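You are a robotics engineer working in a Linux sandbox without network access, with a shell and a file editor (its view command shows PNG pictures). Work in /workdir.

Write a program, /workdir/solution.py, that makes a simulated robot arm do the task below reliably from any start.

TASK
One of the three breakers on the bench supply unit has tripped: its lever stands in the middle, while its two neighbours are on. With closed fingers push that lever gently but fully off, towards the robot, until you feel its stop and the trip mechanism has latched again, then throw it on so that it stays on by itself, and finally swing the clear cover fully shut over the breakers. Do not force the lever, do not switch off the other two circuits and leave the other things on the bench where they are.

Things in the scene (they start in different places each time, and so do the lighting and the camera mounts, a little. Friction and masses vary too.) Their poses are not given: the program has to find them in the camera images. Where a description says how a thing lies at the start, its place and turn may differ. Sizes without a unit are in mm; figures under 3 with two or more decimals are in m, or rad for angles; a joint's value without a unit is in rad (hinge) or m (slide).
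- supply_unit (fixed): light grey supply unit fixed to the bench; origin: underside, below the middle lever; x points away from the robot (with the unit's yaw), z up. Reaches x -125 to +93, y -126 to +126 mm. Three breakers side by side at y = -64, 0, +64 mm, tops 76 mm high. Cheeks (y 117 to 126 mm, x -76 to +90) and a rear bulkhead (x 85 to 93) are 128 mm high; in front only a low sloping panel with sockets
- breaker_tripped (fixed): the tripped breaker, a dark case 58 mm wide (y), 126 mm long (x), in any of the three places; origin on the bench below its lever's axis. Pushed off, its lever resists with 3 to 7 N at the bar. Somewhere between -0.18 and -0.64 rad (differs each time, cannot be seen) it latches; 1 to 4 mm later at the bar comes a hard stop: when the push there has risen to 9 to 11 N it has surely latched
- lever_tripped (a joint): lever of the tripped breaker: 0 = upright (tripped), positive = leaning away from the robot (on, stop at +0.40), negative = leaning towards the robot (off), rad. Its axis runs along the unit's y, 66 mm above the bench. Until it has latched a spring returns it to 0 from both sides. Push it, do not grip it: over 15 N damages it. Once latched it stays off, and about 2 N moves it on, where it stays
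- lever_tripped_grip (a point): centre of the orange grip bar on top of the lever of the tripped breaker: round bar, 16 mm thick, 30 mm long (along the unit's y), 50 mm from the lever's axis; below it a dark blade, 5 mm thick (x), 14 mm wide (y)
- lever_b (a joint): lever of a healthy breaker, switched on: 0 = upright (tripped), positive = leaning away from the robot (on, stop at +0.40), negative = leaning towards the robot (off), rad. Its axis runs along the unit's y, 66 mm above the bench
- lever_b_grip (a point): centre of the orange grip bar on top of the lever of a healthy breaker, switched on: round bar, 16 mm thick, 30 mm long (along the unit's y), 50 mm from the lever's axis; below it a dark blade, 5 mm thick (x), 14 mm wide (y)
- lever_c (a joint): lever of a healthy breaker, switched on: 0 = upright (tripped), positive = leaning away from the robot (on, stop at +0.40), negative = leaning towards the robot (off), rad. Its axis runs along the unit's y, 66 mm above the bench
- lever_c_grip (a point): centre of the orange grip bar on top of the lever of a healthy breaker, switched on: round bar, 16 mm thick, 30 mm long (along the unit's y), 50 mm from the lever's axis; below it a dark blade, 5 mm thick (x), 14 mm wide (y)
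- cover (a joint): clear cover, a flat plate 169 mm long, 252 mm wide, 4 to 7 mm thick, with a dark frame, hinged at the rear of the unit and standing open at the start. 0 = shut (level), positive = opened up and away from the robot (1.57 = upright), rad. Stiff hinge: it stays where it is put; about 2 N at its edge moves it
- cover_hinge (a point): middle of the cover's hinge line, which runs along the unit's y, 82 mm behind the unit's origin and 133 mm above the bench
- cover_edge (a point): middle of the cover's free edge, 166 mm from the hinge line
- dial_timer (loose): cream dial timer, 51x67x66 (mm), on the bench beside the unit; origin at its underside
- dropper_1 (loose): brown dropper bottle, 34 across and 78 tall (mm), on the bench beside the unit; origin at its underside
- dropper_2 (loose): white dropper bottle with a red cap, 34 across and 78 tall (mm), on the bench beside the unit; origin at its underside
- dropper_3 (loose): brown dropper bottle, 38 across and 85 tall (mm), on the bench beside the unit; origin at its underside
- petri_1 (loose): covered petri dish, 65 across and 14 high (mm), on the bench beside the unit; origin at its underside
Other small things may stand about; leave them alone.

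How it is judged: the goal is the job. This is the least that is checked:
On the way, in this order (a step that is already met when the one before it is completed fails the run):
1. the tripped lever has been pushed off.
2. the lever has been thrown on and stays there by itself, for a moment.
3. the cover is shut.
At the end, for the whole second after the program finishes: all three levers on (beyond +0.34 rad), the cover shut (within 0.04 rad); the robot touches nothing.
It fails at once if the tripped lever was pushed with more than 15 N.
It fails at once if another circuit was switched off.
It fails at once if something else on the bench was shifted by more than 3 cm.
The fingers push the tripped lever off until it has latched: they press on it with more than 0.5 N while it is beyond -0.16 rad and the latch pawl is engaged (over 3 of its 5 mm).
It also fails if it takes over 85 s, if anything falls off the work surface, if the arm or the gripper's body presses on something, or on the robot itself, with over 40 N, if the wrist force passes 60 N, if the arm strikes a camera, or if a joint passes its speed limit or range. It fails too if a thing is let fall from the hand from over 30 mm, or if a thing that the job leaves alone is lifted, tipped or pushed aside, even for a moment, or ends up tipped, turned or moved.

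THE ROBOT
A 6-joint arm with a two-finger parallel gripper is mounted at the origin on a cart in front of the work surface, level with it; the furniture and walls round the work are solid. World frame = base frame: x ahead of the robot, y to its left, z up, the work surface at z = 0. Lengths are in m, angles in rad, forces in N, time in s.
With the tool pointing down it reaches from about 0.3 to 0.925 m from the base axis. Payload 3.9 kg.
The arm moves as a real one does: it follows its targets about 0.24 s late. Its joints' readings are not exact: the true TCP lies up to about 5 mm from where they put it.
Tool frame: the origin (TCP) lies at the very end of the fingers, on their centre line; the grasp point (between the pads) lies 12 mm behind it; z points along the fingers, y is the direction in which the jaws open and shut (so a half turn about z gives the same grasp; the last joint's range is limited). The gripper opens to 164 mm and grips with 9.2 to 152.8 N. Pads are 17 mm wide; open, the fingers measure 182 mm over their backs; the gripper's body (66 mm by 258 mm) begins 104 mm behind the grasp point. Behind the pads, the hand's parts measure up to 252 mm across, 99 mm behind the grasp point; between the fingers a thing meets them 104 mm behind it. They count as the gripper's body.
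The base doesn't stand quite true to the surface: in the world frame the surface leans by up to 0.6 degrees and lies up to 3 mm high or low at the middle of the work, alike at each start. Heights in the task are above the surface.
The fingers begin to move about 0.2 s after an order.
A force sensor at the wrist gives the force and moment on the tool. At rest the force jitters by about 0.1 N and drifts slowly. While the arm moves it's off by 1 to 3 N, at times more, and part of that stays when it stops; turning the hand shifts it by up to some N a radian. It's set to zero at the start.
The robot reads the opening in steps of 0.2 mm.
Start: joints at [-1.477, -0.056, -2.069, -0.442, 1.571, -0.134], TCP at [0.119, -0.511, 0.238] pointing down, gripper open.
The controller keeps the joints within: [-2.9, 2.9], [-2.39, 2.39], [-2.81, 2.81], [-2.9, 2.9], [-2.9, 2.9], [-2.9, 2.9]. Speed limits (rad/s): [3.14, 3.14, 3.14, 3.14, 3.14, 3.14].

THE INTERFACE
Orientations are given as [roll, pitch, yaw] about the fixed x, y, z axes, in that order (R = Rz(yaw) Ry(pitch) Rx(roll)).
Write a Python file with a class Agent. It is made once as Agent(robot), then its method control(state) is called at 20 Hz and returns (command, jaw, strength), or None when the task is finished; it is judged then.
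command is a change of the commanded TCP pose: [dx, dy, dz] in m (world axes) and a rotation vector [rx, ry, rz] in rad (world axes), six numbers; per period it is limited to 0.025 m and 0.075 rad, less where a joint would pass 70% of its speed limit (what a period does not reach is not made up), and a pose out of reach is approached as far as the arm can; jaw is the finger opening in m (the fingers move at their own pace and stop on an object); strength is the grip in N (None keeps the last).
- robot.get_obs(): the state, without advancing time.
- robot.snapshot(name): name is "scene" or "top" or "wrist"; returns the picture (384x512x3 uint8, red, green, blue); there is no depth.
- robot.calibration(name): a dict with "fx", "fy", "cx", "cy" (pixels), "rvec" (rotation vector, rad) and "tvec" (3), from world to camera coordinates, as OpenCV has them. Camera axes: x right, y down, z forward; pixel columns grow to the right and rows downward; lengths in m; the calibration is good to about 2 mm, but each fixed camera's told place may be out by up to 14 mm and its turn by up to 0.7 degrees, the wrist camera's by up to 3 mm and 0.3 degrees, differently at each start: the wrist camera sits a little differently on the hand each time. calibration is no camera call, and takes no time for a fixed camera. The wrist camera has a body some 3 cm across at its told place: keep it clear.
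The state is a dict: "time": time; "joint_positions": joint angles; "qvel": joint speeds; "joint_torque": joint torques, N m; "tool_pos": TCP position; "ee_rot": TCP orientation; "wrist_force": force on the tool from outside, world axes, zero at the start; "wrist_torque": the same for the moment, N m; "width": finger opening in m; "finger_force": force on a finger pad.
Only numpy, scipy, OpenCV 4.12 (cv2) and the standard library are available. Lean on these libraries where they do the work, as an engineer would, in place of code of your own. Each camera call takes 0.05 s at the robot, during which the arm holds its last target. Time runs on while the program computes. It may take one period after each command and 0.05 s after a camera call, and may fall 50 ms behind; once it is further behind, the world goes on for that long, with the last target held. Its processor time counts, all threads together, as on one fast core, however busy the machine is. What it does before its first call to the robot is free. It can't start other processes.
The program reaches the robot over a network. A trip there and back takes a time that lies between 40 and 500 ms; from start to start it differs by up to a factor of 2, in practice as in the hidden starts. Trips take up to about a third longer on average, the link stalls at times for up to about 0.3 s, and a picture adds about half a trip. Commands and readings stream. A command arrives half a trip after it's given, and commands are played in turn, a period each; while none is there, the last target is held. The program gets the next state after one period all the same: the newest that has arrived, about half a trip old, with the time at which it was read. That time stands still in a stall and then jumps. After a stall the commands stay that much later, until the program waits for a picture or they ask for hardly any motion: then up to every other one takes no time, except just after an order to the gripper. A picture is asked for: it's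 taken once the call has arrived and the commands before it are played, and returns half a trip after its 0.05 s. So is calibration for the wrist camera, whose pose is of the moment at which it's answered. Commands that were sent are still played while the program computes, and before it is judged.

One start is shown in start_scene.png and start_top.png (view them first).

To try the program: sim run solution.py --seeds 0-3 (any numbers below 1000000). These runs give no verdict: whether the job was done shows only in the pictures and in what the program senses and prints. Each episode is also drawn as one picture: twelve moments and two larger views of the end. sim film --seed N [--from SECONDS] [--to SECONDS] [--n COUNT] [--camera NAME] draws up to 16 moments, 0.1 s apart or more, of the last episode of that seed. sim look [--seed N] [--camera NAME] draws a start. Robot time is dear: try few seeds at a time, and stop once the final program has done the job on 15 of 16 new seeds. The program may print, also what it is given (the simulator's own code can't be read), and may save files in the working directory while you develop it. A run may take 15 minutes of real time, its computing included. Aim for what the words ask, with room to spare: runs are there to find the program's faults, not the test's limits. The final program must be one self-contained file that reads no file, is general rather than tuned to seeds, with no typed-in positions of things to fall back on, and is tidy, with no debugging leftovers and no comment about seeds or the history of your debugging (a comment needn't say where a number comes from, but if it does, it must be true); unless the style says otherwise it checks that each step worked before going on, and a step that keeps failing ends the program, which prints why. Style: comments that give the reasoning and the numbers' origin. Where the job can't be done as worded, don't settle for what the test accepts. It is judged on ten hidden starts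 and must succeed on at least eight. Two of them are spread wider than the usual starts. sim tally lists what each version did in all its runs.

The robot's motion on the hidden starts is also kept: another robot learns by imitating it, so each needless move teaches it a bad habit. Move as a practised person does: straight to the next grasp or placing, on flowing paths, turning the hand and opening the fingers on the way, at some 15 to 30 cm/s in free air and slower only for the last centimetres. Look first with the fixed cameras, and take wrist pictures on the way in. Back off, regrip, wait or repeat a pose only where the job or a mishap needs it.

View /workdir/start_scene.png

View /workdir/start_top.png

```bash
cd /workdir; ls -la; sim --help; sim run --help; sim look --help; sim film --help; python3 -c "import cv2,scipy,numpy;print(cv2.__version__,scipy.__version__,numpy.__version__)"; nproc
```

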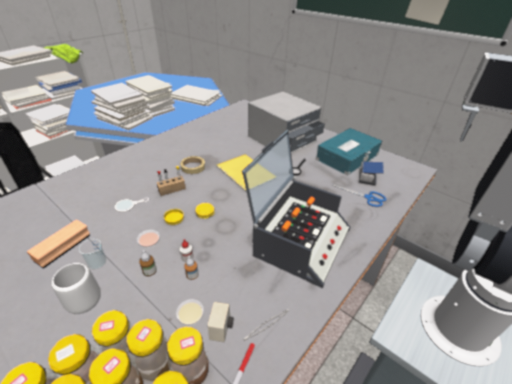

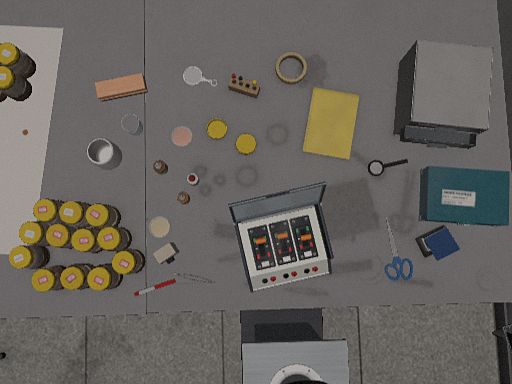

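```text
total 584
drwxr-xr-x  3 agent agent   4096 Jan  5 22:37 .
drwxr-xr-x 23 root  root    4096 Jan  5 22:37 ..
drwxr-xr-x  2 agent agent   4096 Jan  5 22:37 pics
-rw-r--r--  1 agent agent 242223 Jan  1  1970 start_scene.png
-rw-r--r--  1 agent agent 336757 Jan  1  1970 start_top.png
usage: sim [-h] {run,look,film,tally} ...

positional arguments:
  {run,look,film,tally}

options:
  -h, --help            show this help message and exit
usage: sim run [-h] [--seeds SEEDS] [--film] program

positional arguments:
  program

options:
  -h, --help     show this help message and exit
  --seeds SEEDS
  --film
usage: sim look [-h] [--seed SEED] [--camera CAMERA]

options:
  -h, --help       show this help message and exit
  --seed SEED
  --camera CAMERA
usage: sim film [-h] [--seed SEED] [--from START] [--to STOP] [--n N]
                [--camera CAMERA]

options:
  -h, --help       show this help message and exit
  --seed SEED
  --from START
  --to STOP
  --n N
  --camera CAMERA
4.12.0 1.16.1 2.3.5
4
```

```bash
cd /workdir; ls pics; sim tally; for s in 0 1 2 3 4 5; do sim look --seed $s --camera top; done; sim look --seed 1 --camera wrist; sim look --seed 1; ls pics
```

```text
no runs yet
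picture: /workdir/pics/look_1.png
picture: /workdir/pics/look_2.png
picture: /workdir/pics/look_3.png
picture: /workdir/pics/look_4.png
picture: /workdir/pics/look_5.png
picture: /workdir/pics/look_6.png
picture: /workdir/pics/look_7.png
picture: /workdir/pics/look_8.png
look_1.png
look_2.png
look_3.png
look_4.png
look_5.png
look_6.png
look_7.png
look_8.png
```

```bash
cd /workdir; python3 -c "
import cv2,numpy as np
I=[cv2.imread(f'pics/look_{i}.png') for i in range(1,9)]
print([i.shape for i in I])
cv2.imwrite('m.png',np.vstack([np.hstack(I[i:i+2]) for i in (0,2,4,6)]))
"
```

View /workdir/m.png

```text
[(384, 512, 3), (384, 512, 3), (384, 512, 3), (384, 512, 3), (384, 512, 3), (384, 512, 3), (384, 512, 3), (384, 512, 3)]
```

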